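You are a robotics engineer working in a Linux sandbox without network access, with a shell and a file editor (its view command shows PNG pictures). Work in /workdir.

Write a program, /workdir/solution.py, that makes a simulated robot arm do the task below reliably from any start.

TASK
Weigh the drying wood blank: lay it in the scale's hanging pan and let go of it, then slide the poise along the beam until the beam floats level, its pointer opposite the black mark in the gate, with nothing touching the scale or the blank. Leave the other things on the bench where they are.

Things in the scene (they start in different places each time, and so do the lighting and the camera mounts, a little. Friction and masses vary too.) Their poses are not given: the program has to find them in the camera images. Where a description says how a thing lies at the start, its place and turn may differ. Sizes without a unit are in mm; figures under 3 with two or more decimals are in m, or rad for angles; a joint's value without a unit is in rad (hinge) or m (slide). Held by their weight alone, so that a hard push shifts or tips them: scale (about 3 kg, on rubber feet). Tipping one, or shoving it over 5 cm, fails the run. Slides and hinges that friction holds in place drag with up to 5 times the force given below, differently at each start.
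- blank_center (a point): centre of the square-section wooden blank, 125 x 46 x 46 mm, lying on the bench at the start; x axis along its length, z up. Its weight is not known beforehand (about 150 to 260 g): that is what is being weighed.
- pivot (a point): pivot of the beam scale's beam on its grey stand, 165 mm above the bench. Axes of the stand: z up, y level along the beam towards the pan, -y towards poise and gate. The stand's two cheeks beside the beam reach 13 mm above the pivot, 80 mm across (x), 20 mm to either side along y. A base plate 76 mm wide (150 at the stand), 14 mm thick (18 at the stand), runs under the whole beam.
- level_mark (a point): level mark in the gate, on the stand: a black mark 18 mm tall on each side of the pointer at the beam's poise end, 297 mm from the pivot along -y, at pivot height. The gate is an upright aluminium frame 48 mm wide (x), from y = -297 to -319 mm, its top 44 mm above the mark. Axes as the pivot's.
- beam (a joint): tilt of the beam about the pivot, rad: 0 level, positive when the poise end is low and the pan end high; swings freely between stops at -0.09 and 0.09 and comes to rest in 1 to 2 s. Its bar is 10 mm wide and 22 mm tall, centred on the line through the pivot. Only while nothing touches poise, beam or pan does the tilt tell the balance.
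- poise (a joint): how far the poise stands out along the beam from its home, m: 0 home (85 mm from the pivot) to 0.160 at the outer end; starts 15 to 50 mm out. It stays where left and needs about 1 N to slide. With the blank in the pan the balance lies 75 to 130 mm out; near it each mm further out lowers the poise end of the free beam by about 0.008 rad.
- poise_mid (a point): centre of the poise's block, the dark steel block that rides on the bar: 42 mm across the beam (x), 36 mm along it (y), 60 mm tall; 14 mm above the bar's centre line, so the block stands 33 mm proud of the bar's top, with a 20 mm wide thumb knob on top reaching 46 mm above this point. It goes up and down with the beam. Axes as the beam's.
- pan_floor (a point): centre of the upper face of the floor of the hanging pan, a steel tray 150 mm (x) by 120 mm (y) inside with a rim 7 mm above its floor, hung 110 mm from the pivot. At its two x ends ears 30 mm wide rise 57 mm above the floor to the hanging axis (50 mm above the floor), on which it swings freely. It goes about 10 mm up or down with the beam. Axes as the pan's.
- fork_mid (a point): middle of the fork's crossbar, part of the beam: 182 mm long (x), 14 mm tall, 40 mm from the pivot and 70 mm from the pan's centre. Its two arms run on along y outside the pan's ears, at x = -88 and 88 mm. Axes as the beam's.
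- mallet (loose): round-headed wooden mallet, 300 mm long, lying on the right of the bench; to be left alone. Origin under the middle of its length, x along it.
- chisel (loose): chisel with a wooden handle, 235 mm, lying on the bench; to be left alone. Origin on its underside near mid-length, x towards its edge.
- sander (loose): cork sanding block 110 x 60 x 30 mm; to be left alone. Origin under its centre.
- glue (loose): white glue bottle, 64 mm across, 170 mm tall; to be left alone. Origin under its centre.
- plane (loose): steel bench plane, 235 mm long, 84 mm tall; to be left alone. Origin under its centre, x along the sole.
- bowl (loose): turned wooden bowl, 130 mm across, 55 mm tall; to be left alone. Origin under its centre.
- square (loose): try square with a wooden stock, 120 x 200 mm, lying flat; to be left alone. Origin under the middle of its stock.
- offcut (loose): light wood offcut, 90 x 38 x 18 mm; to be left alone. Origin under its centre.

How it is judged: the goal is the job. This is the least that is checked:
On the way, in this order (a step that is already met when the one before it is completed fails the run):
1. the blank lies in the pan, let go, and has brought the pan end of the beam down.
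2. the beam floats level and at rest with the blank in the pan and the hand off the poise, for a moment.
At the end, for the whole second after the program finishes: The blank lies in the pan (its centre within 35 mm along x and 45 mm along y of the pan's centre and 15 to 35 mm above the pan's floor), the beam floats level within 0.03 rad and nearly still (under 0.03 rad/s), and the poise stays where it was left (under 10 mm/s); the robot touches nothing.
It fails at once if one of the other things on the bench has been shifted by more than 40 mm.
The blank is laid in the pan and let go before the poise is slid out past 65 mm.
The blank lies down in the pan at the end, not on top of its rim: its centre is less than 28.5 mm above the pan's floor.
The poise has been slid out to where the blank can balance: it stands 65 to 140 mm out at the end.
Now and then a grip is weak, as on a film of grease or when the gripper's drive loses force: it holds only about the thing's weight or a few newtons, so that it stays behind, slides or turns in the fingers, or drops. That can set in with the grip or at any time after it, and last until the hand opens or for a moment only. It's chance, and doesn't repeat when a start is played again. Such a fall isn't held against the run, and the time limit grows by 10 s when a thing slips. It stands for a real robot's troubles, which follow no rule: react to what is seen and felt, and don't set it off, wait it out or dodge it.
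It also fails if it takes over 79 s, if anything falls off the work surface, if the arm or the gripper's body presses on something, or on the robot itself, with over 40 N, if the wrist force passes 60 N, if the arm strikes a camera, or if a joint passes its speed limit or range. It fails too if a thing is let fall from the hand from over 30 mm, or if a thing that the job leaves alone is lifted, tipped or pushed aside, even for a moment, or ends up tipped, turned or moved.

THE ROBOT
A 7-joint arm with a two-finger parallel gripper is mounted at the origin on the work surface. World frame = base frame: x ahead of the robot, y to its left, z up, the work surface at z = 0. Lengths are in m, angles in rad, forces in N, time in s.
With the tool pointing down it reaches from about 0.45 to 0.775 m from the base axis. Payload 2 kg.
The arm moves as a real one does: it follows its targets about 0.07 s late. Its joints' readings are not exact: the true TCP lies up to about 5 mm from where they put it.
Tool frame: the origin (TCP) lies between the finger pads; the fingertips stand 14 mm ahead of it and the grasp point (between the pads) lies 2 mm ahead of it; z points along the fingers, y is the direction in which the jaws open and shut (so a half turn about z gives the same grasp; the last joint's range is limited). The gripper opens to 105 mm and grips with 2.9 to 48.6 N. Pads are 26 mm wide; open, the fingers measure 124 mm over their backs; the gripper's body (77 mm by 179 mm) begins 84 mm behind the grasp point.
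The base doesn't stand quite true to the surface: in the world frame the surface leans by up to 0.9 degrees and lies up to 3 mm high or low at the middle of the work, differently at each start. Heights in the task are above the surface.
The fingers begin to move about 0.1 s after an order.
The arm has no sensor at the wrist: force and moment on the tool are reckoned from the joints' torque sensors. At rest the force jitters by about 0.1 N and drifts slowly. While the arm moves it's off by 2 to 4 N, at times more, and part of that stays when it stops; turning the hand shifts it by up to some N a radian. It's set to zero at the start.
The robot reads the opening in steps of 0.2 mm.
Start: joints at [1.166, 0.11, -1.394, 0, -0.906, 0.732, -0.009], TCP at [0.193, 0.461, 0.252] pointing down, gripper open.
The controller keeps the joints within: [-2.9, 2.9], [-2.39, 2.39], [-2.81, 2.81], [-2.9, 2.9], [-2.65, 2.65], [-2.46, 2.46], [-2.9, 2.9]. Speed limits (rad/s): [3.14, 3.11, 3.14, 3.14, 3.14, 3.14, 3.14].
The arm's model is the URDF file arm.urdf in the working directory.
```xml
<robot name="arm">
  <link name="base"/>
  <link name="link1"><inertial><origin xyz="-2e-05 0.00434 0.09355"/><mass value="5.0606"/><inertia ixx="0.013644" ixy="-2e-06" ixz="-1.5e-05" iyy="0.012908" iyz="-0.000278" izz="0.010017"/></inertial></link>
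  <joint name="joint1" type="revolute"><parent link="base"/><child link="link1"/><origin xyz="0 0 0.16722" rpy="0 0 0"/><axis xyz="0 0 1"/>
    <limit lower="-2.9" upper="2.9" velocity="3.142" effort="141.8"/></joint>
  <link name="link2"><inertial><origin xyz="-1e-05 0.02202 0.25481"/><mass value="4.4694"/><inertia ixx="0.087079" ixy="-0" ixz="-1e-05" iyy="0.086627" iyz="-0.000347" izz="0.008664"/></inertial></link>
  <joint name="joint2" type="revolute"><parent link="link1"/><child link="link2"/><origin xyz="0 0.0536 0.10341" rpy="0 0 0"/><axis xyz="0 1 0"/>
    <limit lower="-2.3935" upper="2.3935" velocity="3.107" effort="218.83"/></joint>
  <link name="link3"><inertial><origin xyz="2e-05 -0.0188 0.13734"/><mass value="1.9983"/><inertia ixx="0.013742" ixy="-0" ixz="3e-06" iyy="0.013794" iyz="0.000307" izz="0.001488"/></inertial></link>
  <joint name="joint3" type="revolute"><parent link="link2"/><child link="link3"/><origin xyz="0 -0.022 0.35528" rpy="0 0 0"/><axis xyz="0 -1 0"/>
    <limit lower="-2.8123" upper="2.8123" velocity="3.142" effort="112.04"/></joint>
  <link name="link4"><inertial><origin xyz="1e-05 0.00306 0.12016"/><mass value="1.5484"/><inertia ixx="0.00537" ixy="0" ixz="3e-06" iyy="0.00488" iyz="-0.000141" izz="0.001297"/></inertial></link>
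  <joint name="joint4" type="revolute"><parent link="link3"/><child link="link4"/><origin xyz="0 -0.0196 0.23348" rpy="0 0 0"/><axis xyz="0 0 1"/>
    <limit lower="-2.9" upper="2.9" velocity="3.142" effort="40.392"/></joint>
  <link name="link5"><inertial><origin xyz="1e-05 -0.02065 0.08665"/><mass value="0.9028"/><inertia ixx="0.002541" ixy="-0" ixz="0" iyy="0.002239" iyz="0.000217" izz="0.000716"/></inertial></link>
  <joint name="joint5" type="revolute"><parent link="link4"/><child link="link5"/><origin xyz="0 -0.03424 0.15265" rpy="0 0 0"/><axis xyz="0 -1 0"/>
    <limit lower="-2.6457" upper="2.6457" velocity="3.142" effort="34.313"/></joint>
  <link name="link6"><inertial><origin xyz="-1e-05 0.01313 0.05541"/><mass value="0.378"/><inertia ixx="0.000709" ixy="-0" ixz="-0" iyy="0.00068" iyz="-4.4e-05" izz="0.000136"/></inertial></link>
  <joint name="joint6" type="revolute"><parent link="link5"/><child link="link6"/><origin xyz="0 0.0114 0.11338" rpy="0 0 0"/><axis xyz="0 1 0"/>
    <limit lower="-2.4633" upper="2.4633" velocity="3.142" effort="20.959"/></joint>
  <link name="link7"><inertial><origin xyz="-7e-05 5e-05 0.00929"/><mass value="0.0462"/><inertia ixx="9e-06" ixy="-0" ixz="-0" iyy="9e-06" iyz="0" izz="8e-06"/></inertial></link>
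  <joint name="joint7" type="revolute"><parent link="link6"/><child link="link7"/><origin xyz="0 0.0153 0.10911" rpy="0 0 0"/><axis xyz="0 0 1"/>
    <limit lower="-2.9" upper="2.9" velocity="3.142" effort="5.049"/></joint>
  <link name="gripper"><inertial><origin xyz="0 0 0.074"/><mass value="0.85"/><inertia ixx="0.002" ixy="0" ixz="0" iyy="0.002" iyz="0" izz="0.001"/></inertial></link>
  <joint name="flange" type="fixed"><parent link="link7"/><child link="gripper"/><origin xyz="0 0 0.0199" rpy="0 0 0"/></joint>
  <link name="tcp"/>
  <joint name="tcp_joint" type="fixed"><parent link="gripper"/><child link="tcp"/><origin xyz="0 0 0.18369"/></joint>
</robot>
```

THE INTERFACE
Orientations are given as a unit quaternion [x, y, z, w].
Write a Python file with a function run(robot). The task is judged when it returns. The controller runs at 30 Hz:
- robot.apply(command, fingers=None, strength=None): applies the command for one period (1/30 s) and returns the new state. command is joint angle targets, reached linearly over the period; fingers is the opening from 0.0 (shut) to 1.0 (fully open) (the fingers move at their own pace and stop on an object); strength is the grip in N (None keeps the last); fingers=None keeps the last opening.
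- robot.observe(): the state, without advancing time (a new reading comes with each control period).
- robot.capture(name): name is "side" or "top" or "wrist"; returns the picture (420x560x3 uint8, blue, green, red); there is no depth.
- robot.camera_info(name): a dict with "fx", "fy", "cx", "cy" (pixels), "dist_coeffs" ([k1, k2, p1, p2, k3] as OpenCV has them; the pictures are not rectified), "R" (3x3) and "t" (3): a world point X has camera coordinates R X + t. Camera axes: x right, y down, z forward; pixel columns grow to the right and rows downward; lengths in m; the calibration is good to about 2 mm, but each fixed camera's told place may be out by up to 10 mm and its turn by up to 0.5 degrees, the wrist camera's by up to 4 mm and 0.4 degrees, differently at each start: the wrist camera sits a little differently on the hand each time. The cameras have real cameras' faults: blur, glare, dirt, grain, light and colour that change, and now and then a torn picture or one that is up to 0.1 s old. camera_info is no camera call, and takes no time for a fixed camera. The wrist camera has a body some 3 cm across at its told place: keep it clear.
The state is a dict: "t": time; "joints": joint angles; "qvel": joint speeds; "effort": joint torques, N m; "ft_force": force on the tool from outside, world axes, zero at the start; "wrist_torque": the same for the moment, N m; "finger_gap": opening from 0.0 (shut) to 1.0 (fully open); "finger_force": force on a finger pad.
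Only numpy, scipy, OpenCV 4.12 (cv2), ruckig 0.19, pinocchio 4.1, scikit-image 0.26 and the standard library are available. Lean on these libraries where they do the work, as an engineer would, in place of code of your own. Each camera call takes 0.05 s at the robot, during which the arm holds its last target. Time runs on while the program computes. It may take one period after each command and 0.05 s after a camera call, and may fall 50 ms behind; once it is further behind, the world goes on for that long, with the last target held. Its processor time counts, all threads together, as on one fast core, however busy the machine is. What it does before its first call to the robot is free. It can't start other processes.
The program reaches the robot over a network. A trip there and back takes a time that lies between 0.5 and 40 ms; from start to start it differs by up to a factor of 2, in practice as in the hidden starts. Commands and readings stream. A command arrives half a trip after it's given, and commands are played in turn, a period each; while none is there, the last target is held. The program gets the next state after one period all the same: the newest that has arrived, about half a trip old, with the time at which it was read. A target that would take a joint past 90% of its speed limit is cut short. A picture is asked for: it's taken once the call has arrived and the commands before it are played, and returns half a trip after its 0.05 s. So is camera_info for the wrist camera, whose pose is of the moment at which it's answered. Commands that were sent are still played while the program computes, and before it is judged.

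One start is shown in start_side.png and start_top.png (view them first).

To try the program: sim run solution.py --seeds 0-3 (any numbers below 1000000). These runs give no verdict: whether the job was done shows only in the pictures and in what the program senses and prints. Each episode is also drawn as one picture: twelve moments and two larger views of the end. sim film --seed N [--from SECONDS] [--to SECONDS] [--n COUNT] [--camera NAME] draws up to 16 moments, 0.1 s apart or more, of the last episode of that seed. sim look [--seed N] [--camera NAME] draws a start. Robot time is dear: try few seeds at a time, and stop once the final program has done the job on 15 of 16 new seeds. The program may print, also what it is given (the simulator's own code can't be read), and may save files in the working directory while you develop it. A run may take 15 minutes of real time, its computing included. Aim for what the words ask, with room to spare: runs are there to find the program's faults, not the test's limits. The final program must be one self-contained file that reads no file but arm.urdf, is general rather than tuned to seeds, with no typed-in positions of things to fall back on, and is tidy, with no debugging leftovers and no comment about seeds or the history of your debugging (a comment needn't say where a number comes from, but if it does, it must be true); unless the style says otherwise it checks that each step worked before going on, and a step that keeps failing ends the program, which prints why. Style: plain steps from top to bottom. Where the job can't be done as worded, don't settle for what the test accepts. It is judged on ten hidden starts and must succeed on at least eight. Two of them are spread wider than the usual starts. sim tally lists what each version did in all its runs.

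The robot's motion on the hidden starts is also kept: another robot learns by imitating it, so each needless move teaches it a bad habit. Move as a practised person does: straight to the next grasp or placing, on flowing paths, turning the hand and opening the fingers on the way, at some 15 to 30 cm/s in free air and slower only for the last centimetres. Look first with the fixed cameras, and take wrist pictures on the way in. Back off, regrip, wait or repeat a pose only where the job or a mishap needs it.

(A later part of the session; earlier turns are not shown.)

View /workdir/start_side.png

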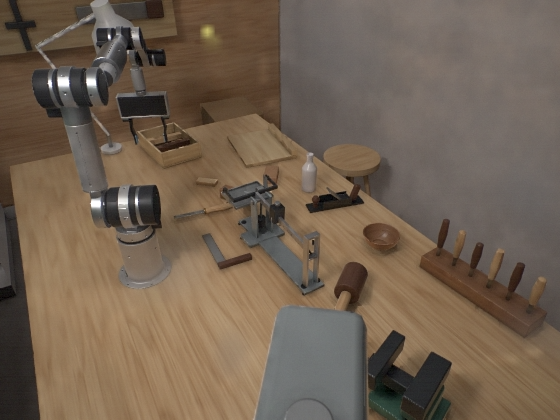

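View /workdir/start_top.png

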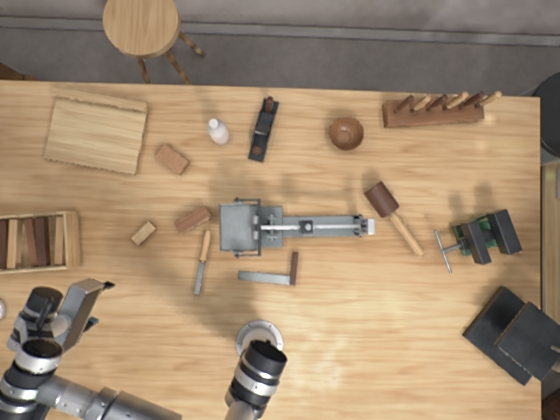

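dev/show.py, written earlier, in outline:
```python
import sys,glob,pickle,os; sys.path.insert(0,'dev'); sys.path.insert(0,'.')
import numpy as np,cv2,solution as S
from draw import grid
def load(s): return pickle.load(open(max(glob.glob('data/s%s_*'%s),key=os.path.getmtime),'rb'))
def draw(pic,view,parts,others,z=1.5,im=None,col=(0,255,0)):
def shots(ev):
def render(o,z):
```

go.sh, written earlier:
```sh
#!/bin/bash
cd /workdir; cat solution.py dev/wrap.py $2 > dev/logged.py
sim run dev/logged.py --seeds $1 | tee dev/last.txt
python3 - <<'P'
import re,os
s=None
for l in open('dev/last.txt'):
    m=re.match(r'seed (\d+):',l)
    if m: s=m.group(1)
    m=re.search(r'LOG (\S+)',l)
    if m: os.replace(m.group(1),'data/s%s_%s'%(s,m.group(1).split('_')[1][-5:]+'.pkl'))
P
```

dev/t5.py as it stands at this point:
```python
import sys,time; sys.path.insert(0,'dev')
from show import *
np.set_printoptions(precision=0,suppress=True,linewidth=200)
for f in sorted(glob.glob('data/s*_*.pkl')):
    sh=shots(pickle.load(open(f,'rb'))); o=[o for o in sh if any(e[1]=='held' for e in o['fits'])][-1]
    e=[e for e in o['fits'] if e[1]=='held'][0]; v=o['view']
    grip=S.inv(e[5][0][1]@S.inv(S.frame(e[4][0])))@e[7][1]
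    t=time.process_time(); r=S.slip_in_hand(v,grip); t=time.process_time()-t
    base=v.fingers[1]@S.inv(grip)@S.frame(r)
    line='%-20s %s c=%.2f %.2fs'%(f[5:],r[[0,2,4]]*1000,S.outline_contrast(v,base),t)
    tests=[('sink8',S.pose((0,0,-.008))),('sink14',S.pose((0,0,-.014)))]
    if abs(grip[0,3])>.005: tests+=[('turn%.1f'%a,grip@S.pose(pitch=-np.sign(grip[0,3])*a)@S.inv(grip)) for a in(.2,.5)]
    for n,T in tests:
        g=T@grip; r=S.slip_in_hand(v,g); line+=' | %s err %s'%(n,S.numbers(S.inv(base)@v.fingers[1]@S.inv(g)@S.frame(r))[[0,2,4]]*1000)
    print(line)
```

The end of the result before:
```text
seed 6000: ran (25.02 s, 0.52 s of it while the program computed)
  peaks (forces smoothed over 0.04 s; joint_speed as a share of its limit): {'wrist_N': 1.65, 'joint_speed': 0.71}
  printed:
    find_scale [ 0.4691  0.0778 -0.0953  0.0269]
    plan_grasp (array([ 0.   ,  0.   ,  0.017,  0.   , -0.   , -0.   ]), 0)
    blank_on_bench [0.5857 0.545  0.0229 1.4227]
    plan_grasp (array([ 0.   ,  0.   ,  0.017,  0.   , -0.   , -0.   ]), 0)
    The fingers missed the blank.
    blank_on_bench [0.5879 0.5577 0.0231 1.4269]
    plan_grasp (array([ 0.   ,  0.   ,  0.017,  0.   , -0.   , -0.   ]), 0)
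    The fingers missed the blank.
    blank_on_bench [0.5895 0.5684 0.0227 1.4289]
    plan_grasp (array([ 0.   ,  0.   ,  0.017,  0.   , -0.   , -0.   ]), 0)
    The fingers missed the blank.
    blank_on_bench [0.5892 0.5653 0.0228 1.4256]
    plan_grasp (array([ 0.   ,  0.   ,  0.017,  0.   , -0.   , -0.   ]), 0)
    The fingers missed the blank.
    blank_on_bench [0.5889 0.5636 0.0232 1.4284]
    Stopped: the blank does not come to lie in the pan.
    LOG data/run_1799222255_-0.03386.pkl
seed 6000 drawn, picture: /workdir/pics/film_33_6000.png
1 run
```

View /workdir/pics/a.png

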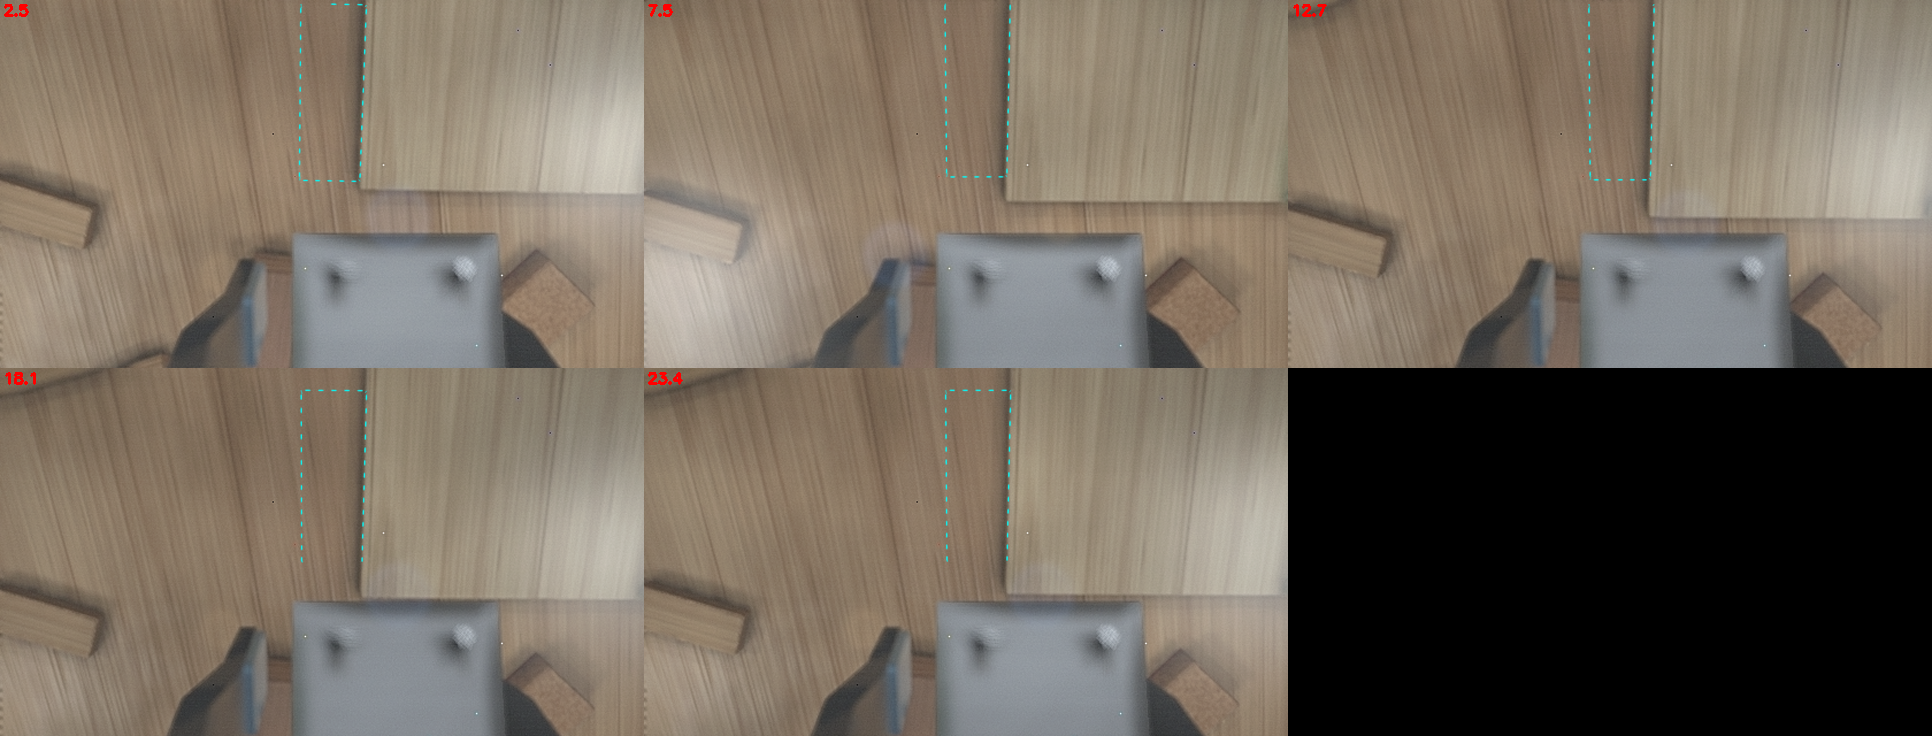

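```bash
cd /workdir && dev/go.sh 6002; python3 dev/show.py 6002 0,1,2,3,4,5 1.15
```

View /workdir/pics/a.png

```bash
cd /workdir && cat dev/rank2.py dev/lib.py | head -120; ls pics | wc -l; ls pics | sed 's/[0-9]\+/N/g' | sort | uniq -c
```

```text
seed 6002: ran (19.02 s, 0.42 s of it while the program computed)
  peaks (forces smoothed over 0.04 s; joint_speed as a share of its limit): {'wrist_N': 3.92, 'joint_speed': 0.25}
  printed:
    find_scale [ 0.4571 -0.0359  0.0332  0.0444]
    plan_grasp (array([ 0.   ,  0.   ,  0.017,  0.   , -0.   , -0.   ]), 0)
    blank_on_bench [0.4573 0.3761 0.026  1.5491]
    plan_grasp (array([ 0.   ,  0.   ,  0.017,  0.   , -0.   , -0.   ]), 0)
    slip_in_hand [-0.0087  0.0016 -0.0002  0.0012 -0.0002 -0.0002]
    blank_on_pan [-0.0014  0.0018  0.0249 -0.0013  0.0052  0.0132]
    slide_poise 102.5 mm t=13.1
    read_tilt [-34, -29, -15, -20, -16, -19]
    slide_poise 104.8 mm t=15.7
    read_tilt [11, 14, 8, 6, 7, 5]
    read_tilt [4, 3, 4]
    The beam floats at 0.004 rad with the poise 105 mm out.
    LOG data/run_1799222304_-0.05761.pkl
seed 6002 drawn, picture: /workdir/pics/film_34_6002.png
1 run
```

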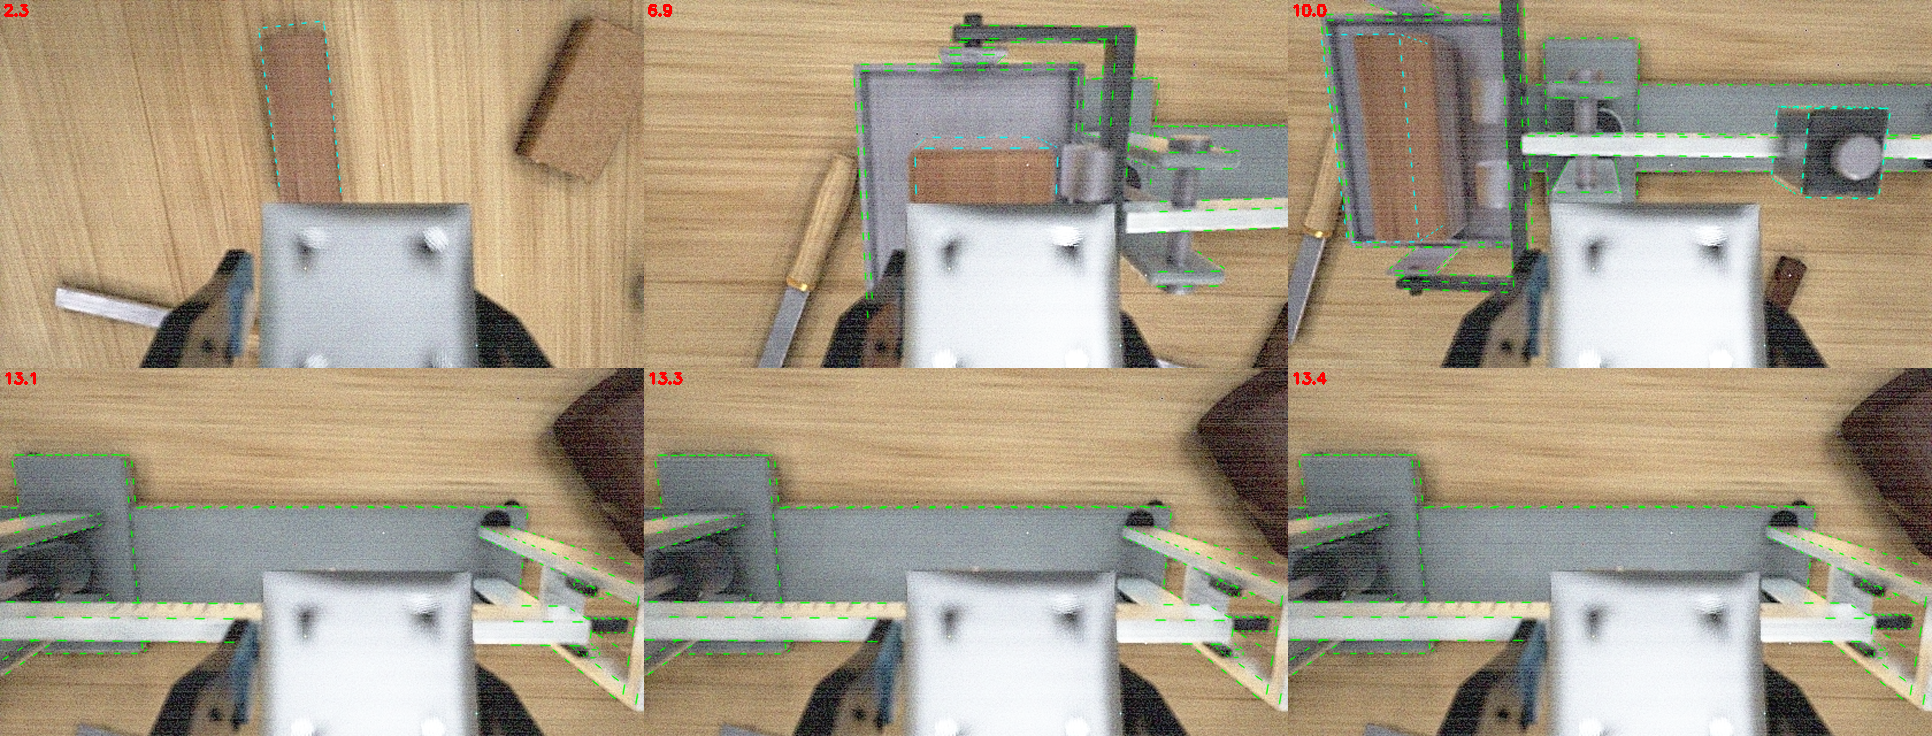

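```text
import sys,time; sys.path.insert(0,'dev')
from show import *
import lib
D=pickle.load(open(sorted(glob.glob('data/p0_*'))[0],'rb')); c=D['top_i']
L=pickle.load(open('data/layouts.pkl','rb')); T=[np.array(b[:2]) for p,b in L]
for s,uv in {11:(188.5,238),65:(207,238),76:(146.5,227)}.items(): T[s]=lib.onz(c,uv,.03)[:2]
def rep(s,views,y0,truth):
    F=[f for f in S.search([(v,v.cues.brown) for v in views],S.BLANK.boxes,.023,S.HALF_TURN,(.25,.8,y0,y0+.7),.005,6) if .36<np.hypot(*f[0][:2])<.82][:3]
    if F[1][1]>.7*F[0][1] or np.linalg.norm(F[0][0][:2]-truth)>.04:
        v=views[0]; out=[]
        for p,sc in F:
            b=S.search([(v,v.cues.brown)],S.BLANK.boxes,.023,S.HALF_TURN,S.around(p,.015),.003)[0][1]; a=S.search([(v,v.cues.brown)],S.SANDER.boxes,.015,S.HALF_TURN,S.around(p,.015),.003)[0][1]
            out.append('%s%.3f ratio %.2f'%('*' if np.linalg.norm(p[:2]-truth)<.04 else ' ',sc,b/a))
        print(s,' | '.join(out))
for s in range(112): rep(s,[S.View(cv2.imread('looks/top_%d.png'%s),c)],L[s][0][1],T[s])
print('two cameras')
for s in (4,1,50,106,23,37,11,65):
    ev=load(s); b=[e for e in ev if e[0]=='fit' and e[1]=='blank_parts' and e[2][2]<.06][-1][4][0]
    rep(s,[S.View(*x) for x in fixed(ev)],L[s][0][1],b[:2])
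import numpy as np, pinocchio as pin, pickle, glob, cv2
from scipy.spatial.transform import Rotation as Rot
np.set_printoptions(precision=4,suppress=True,linewidth=150)
m=pin.buildModelFromUrdf('arm.urdf'); d=m.createData(); f=m.getFrameId('tcp')
def fk(q):
    pin.framesForwardKinematics(m,d,np.asarray(q)); T=d.oMf[f]; return T.translation.copy(),T.rotation.copy()
Q0=np.array([1.166, 0.11, -1.394, 0, -0.906, 0.732, -0.009])
def ik(p,R,q,n=100):
    q=q.copy()
    for i in range(n):
        pp,RR=fk(q); e=np.r_[p-pp,pin.log3(R@RR.T)]
        if np.abs(e).max()<1e-6: break
        J=pin.computeFrameJacobian(m,d,q,f,pin.LOCAL_WORLD_ALIGNED)
        dq=J.T@np.linalg.solve(J@J.T+1e-4*np.eye(6),e)
        q+=dq*min(1,0.3/np.abs(dq).max())
    return q,np.abs(e).max()
def K(c): return np.array([[c['fx'],0,c['cx']],[0,c['fy'],c['cy']],[0,0,1]])
def ray(c,uv):
    x=cv2.undistortPoints(np.array([[uv]],float),K(c),c['dist_coeffs'])[0,0]
    return -c['R'].T@c['t'],c['R'].T@np.r_[x,1]
def onz(c,uv,z):
    o,r=ray(c,uv); return o+r*(z-o[2])/r[2]
def hand(yaw,pitch=0,roll=0):
    return Rot.from_euler('z',yaw).as_matrix()@np.diag([-1.,1,-1])@Rot.from_euler('y',pitch).as_matrix()@Rot.from_euler('x',roll).as_matrix()
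80
      1 a.png
      1 b.png
     32 film_N_N.png
     35 look_N.png
      4 mN.png
      1 pN.png
      4 part_N_N.png
      2 tN.png
```

```bash
cd /workdir && cat > dev/m1.py <<'E'
import sys; sys.path.insert(0,'dev')
from show import *
np.set_printoptions(precision=1,suppress=True,linewidth=200)
ims=[];seen=set()
for f in sorted(glob.glob('data/s*_*.pkl')):
    s=f.split('_')[0]
    if s in seen: continue
    seen.add(s)
    sh=shots(pickle.load(open(f,'rb'))); C=[]
    for o in sh:
        v=o['view']; T=np.eye(4); T[:3,:3]=v.R.T; T[:3,3]=v.eye
        C.append(S.numbers(S.inv(v.fingers[1])@T))
    C=np.array(C)*1000
    print(s,C.mean(0),C.std(0),sh[0]['info']['fx'],sh[0]['info']['cx'],sh[0]['info']['cy'],np.any(sh[0]['info']['dist_coeffs']))
    im=sh[0]['pic'].copy(); v=sh[0]['view']
    for b in v.fingers[0]:
        h=cv2.convexHull(np.int32(v.project(S.apply(v.fingers[1],S.corners(b))).round())); cv2.polylines(im,[h],True,(0,255,0))
    cv2.putText(im,s[5:],(100,170),0,.6,(0,0,255),2)
    ims.append(im[150:,90:])
cv2.imwrite('pics/a.png',grid(ims,4))
E
python3 dev/m1.py
```

View /workdir/pics/a.png

```text
data/s106 [  -68.9     9.4  -164.1 -1570.7     0.9  -238.8] [0.1 0.1 0.1 0.1 0.2 0.3] 425.91499999999996 276.805 189.98749999999998 False
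data/s11 [  -68.9     9.5  -164.  -1570.8     0.9  -238.8] [0.4 0.7 0.5 1.1 0.4 0.8] 425.91499999999996 276.805 189.98749999999998 False
data/s1 [  -68.9     9.5  -164.1 -1570.7     1.   -238.9] [0.1 0.1 0.1 0.2 0.2 0.1] 425.91499999999996 276.805 189.98749999999998 False
data/s200 [  -68.9     9.5  -164.1 -1570.7     0.9  -238.9] [0.1 0.1 0.1 0.2 0.1 0.1] 425.91499999999996 276.805 189.98749999999998 False
data/s201 [  -68.9     9.4  -164.1 -1570.6     1.   -238.9] [0.1 0.1 0.2 0.2 0.1 0.3] 425.91499999999996 276.805 189.98749999999998 False
data/s202 [  -68.9     9.5  -164.1 -1570.7     1.   -238.9] [0.1 0.1 0.1 0.2 0.2 0.2] 425.91499999999996 276.805 189.98749999999998 False
data/s203 [  -68.9     9.5  -164.1 -1570.7     1.   -238.8] [0.1 0.1 0.2 0.2 0.1 0.2] 425.91499999999996 276.805 189.98749999999998 False
data/s23 [  -68.9     9.4  -164.1 -1570.7     0.9  -238.9] [0.1 0.1 0.  0.1 0.1 0.1] 425.91499999999996 276.805 189.98749999999998 False
data/s37 [  -68.8     9.4  -164.2 -1570.7     0.9  -238.8] [0.2 0.1 0.1 0.2 0.1 0.3] 425.91499999999996 276.805 189.98749999999998 False
data/s4 [  -68.9     9.4  -164.1 -1570.6     1.   -238.8] [0.  0.  0.1 0.1 0.  0.2] 425.91499999999996 276.805 189.98749999999998 False
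data/s50 [  -68.9     9.4  -164.1 -1570.7     0.9  -238.8] [0.1 0.1 0.1 0.2 0.2 0.1] 425.91499999999996 276.805 189.98749999999998 False
data/s6000 [  -68.4     8.9  -164.  -1569.9     0.9  -238.9] [0.3 0.3 0.2 0.4 0.1 0.2] 425.91499999999996 276.805 189.98749999999998 False
data/s6002 [  -68.9     9.4  -164.1 -1570.7     0.9  -238.9] [0.1 0.  0.1 0.1 0.1 0.3] 425.91499999999996 276.805 189.98749999999998 False
data/s65 [  -68.9     9.4  -164.1 -1570.6     1.   -238.8] [0.1 0.1 0.2 0.1 0.2 0.3] 425.91499999999996 276.805 189.98749999999998 False
data/s78 [  -68.9     9.5  -164.1 -1570.7     1.   -238.8] [0.1 0.1 0.2 0.1 0.2 0.2] 425.91499999999996 276.805 189.98749999999998 False
```

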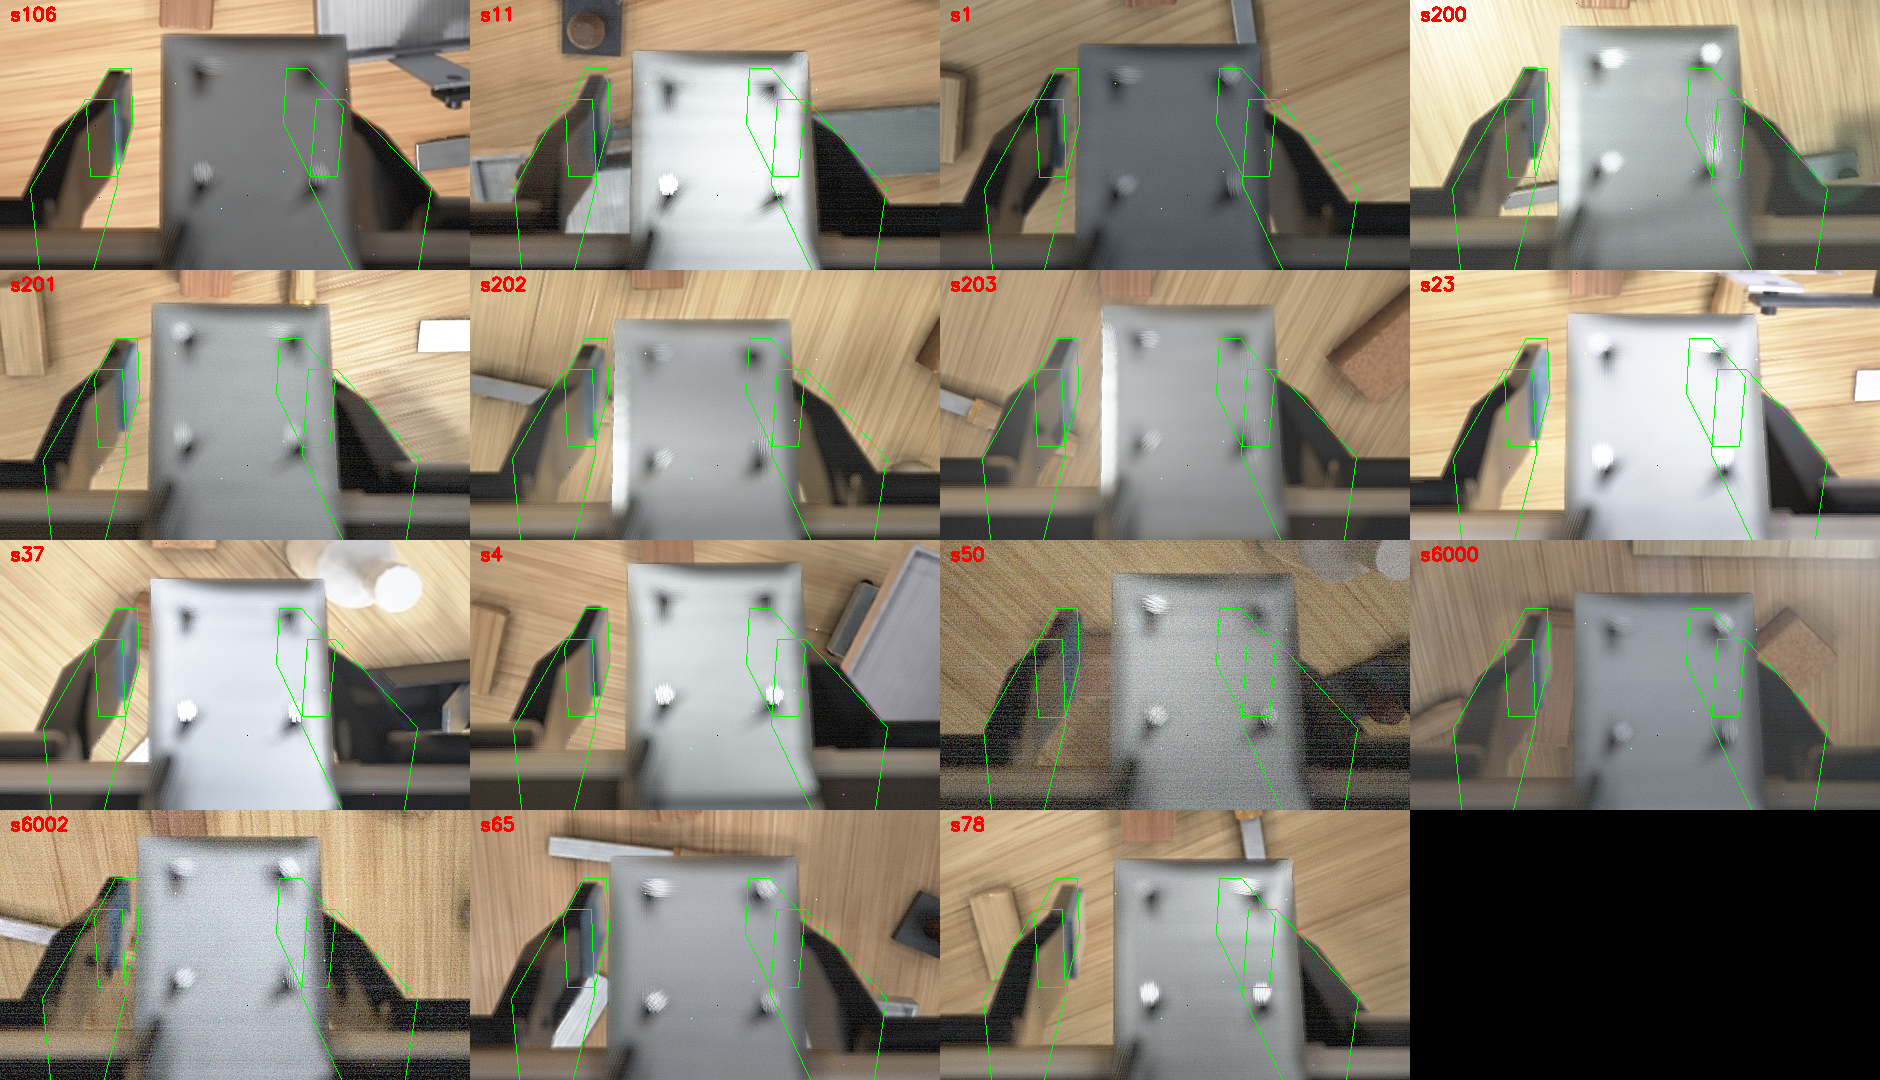

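```bash
cd /workdir && cat > dev/m2.py <<'E'
import sys; sys.path.insert(0,'dev')
from show import *
np.set_printoptions(precision=1,suppress=True,linewidth=200)
for f in sorted(glob.glob('data/s*_*.pkl')):
    ev=pickle.load(open(f,'rb')); A=[e for e in ev if e[0]=='apply']
    k=[i for i,e in enumerate(A) if e[3]==0.0]
    if not k: continue
    k=k[0]; G=S.forward(A[k][2]); out=[]
    for e in A[k-40:k]:
        p=S.apply(S.inv(G),S.forward(e[1]['joints'])[:3,3])*1000
        out.append(p)
    out=np.array(out)
    y=[np.interp(z,out[:,2],out[:,1]) for z in (-60,-40,-20,-10)]
    x=[np.interp(z,out[:,2],out[:,0]) for z in (-20,)]
    print(f[5:].ljust(18),'y at -60,-40,-20,-10',np.array(y),'x',np.array(x),'end',out[-1])
    print('     gap/force',' '.join('%.0f/%.1f'%(e[1]['finger_gap']*105,e[1]['finger_force']) for e in A[k+2:k+14]))
    if '6002' in f:
        for e in A[k-15:k+16]: print(S.apply(S.inv(G),S.forward(e[1]['joints'])[:3,3])*1000, G[:3,:3].T@e[1]['ft_force'], round(e[1]['finger_gap']*105,1))
E
python3 dev/m2.py
```

```text
s106_19463.pkl     y at -60,-40,-20,-10 [3.2 3.1 2.1 1.1] x [0.4] end [ 0.1  0.1 -0.1]
     gap/force 68/0.0 67/0.0 63/0.0 59/0.0 53/1.1 52/38.1 52/37.9 52/37.9 52/37.9 52/37.9 52/37.9 52/37.9
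s11_19159.pkl      y at -60,-40,-20,-10 [-1.2 -0.9 -0.3 -0.3] x [-2.1] end [-2.   0.2 -0.2]
     gap/force 62/0.0 61/0.0 58/0.0 54/0.0 49/0.0 43/0.0 38/0.0 32/0.0 26/0.0 20/0.0 15/0.0 9/0.0
s11_20393.pkl      y at -60,-40,-20,-10 [-1.  -1.4 -1.6 -1. ] x [-0.1] end [-0.8 -0.9 -0.1]
     gap/force 62/0.0 61/0.0 58/0.0 54/0.1 49/0.1 46/40.0 46/40.0 46/40.0 46/40.0 46/40.0 46/40.0 46/40.0
s1_18931.pkl       y at -60,-40,-20,-10 [4.1 3.4 2.5 1.7] x [-0.1] end [ 0.   0.2 -0.2]
     gap/force 62/0.0 61/0.0 58/0.0 54/0.6 49/0.3 46/39.8 46/39.8 46/39.8 46/39.8 46/39.8 46/39.8 46/39.8
s200_21023.pkl     y at -60,-40,-20,-10 [-2.7 -2.5 -1.7 -0.8] x [-0.1] end [-0.1  0.1 -0.2]
     gap/force 62/0.0 61/0.0 57/0.0 53/0.1 47/0.0 46/40.0 46/40.0 46/40.0 46/40.0 46/40.0 46/40.0 46/40.0
s201_21008.pkl     y at -60,-40,-20,-10 [-1.  -1.4 -1.9 -1.4] x [-0.7] end [-1.3 -1.5 -0.1]
     gap/force 62/0.0 61/0.0 58/0.0 54/0.0 49/1.7 46/39.9 46/39.9 46/39.9 46/39.9 46/39.9 46/39.9 46/39.9
s201_21243.pkl     y at -60,-40,-20,-10 [-0.2 -0.6 -1.1 -0.7] x [-0.2] end [-0.6 -0.7 -0.1]
     gap/force 62/0.0 61/0.0 58/0.0 54/0.0 49/0.2 46/39.9 46/39.9 46/39.9 46/39.9 46/39.9 46/39.9 46/39.9
s202_21025.pkl     y at -60,-40,-20,-10 [0.9 1.4 1.8 0.9] x [-0.6] end [-1.2  0.7 -0.1]
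     gap/force 62/0.0 61/0.0 58/0.0 54/1.4 49/0.1 46/40.0 46/40.0 46/40.0 46/40.0 46/40.0 46/40.0 46/40.0
s202_21191.pkl     y at -60,-40,-20,-10 [0.9 1.4 1.8 0.9] x [-0.6] end [-1.2  0.7 -0.1]
     gap/force 62/0.0 61/0.0 58/0.0 54/1.4 49/0.1 46/40.0 46/40.0 46/40.0 46/40.0 46/40.0 46/40.0 46/40.0
s203_21045.pkl     y at -60,-40,-20,-10 [-0.3  0.2  0.8  0.2] x [-0.1] end [-0.3  0.2 -0.2]
     gap/force 62/0.0 61/0.0 58/0.0 54/0.0 49/0.7 46/39.9 46/39.9 46/39.9 46/39.9 46/39.9 46/39.9 46/19.1
s23_20232.pkl      y at -60,-40,-20,-10 [ 3.9  2.7 -0.4 -1.3] x [1.3] end [ 0.3 -0.2 -0.2]
     gap/force 62/0.0 61/0.0 57/0.0 53/0.0 47/0.4 46/39.4 46/39.4 46/39.4 46/39.4 46/39.4 46/39.4 46/39.4
s37_20319.pkl      y at -60,-40,-20,-10 [-0.3 -0.2 -0.6 -0. ] x [-0.4] end [-0.1 -0.1 -0.2]
     gap/force 62/0.0 61/0.0 57/0.0 53/0.0 47/0.0 46/39.9 46/39.9 46/39.9 46/39.9 46/39.9 46/39.9 46/39.9
s4_18736.pkl       y at -60,-40,-20,-10 [0.8 0.7 0.3 0.3] x [-0.7] end [ 0.   0.2 -0.1]
     gap/force 62/0.0 61/0.0 57/0.0 53/0.0 47/0.1 46/40.0 46/40.0 46/40.0 46/40.0 46/40.0 46/40.0 46/19.2
s50_19332.pkl      y at -60,-40,-20,-10 [ 0.6  0.3 -0.2  0.2] x [3.1] end [ 0.1 -0.1 -0.1]
     gap/force 62/0.0 61/0.0 58/0.0 54/0.0 49/0.3 46/39.8 46/39.8 46/39.8 46/39.8 46/39.8 46/39.8 46/39.8
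s6000_22255.pkl    y at -60,-40,-20,-10 [-2.7 -2.6 -2.3 -1.7] x [1.2] end [ 0.1 -0.  -0.3]
     gap/force 62/0.0 61/0.0 57/0.0 53/0.0 47/0.0 42/0.0 36/0.0 30/0.0 25/0.0 19/0.0 13/0.0 7/0.0
s6002_22304.pkl    y at -60,-40,-20,-10 [1.2 1.7 1.4 1.3] x [-1.] end [-1.1  1.3  0. ]
     gap/force 62/0.0 61/0.0 58/0.1 54/0.1 49/0.0 46/40.0 46/40.0 46/40.0 46/40.0 46/40.0 46/40.0 46/40.0
[ -0.5   1.9 -28.5] [-1.7 -0.6  0.8] 62.1
[ -0.5   2.  -23.3] [-0.7  0.5 -8.4] 62.1
[ -1.1   1.3 -19.5] [-2.6 -0.6  1.4] 62.1
[ -1.1   1.3 -16.4] [ 0.1 -1.1 -0.7] 62.1
[ -1.    1.4 -13.6] [ 0.1 -0.5  0.9] 62.1
[ -1.    1.3 -11.4] [-0.5 -1.4  0.5] 62.1
[-1.   1.3 -9.7] [ 0.1 -0.3  0.5] 62.1
[-1.2  1.2 -8.2] [-0.2 -0.4  0.6] 62.1
[-1.3  1.1 -6.9] [-0.7 -0.3  0.9] 62.1
[-1.4  0.9 -5.4] [-0.7 -0.9  0.6] 62.1
[-1.5  0.8 -4. ] [-0.7 -1.3  0.4] 62.1
[-1.5  0.8 -2.7] [-1.2 -1.6  0.3] 62.1
[-1.3  1.  -1.4] [-1.  -1.7  0.2] 62.1
[-1.2  1.1 -0.5] [-0.5 -1.7  0.8] 62.1
[-1.1  1.3  0. ] [-1.  -1.7  0.9] 62.1
[-1.1  1.2  0.2] [-1.1 -1.9  0.9] 62.1
[-1.2  1.2  0.1] [-0.9 -2.2  0.7] 62.1
[-1.2  1.1  0.2] [-1.  -2.   0.9] 62.1
[-1.2  1.1  0.1] [-1.  -3.4  0.8] 61.3
[-1.2  1.   0.1] [-1.3 -2.8  0.7] 58.1
[-1.1  0.8  0.1] [-0.8 -2.7  0.7] 53.8
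[-0.9  0.6  0.1] [-0.8 -2.8  0.7] 48.6
[-0.7  0.6  0.1] [-0.2 -2.1  2.1] 45.7
[-0.6  0.5  0.1] [-1.2 -1.9  0.6] 45.7
[-0.5  0.4  0.1] [-0.7 -2.3  1. ] 45.7
[-0.4  0.3  0.1] [-0.7 -2.   1. ] 45.7
[-0.3  0.2  0.1] [-0.8 -2.1  0.9] 45.7
[-0.3  0.2  0.1] [-0.8 -2.1  1.1] 45.7
[-0.2  0.1  0.1] [-0.7 -2.2  1.3] 45.7
[-0.2  0.1  0.1] [-0.8 -2.1  1.3] 45.7
[-0.2  0.1  0.1] [-0.6 -2.1  1.2] 45.7
s65_20464.pkl      y at -60,-40,-20,-10 [-1.3 -0.8  0.  -0.2] x [-0.4] end [-0.3  0.1 -0.1]
     gap/force 62/0.0 61/0.0 57/0.0 53/0.0 47/0.2 46/39.9 46/39.9 46/39.9 46/39.9 46/39.9 46/39.9 46/39.9
s78_21284.pkl      y at -60,-40,-20,-10 [3.1 2.6 1.5 1.1] x [0.3] end [-0.   0.2 -0.4]
     gap/force 62/0.0 61/0.0 58/0.0 54/0.0 49/0.1 46/39.9 46/39.9 46/39.9 46/39.9 46/39.9 46/39.9 46/39.9
```

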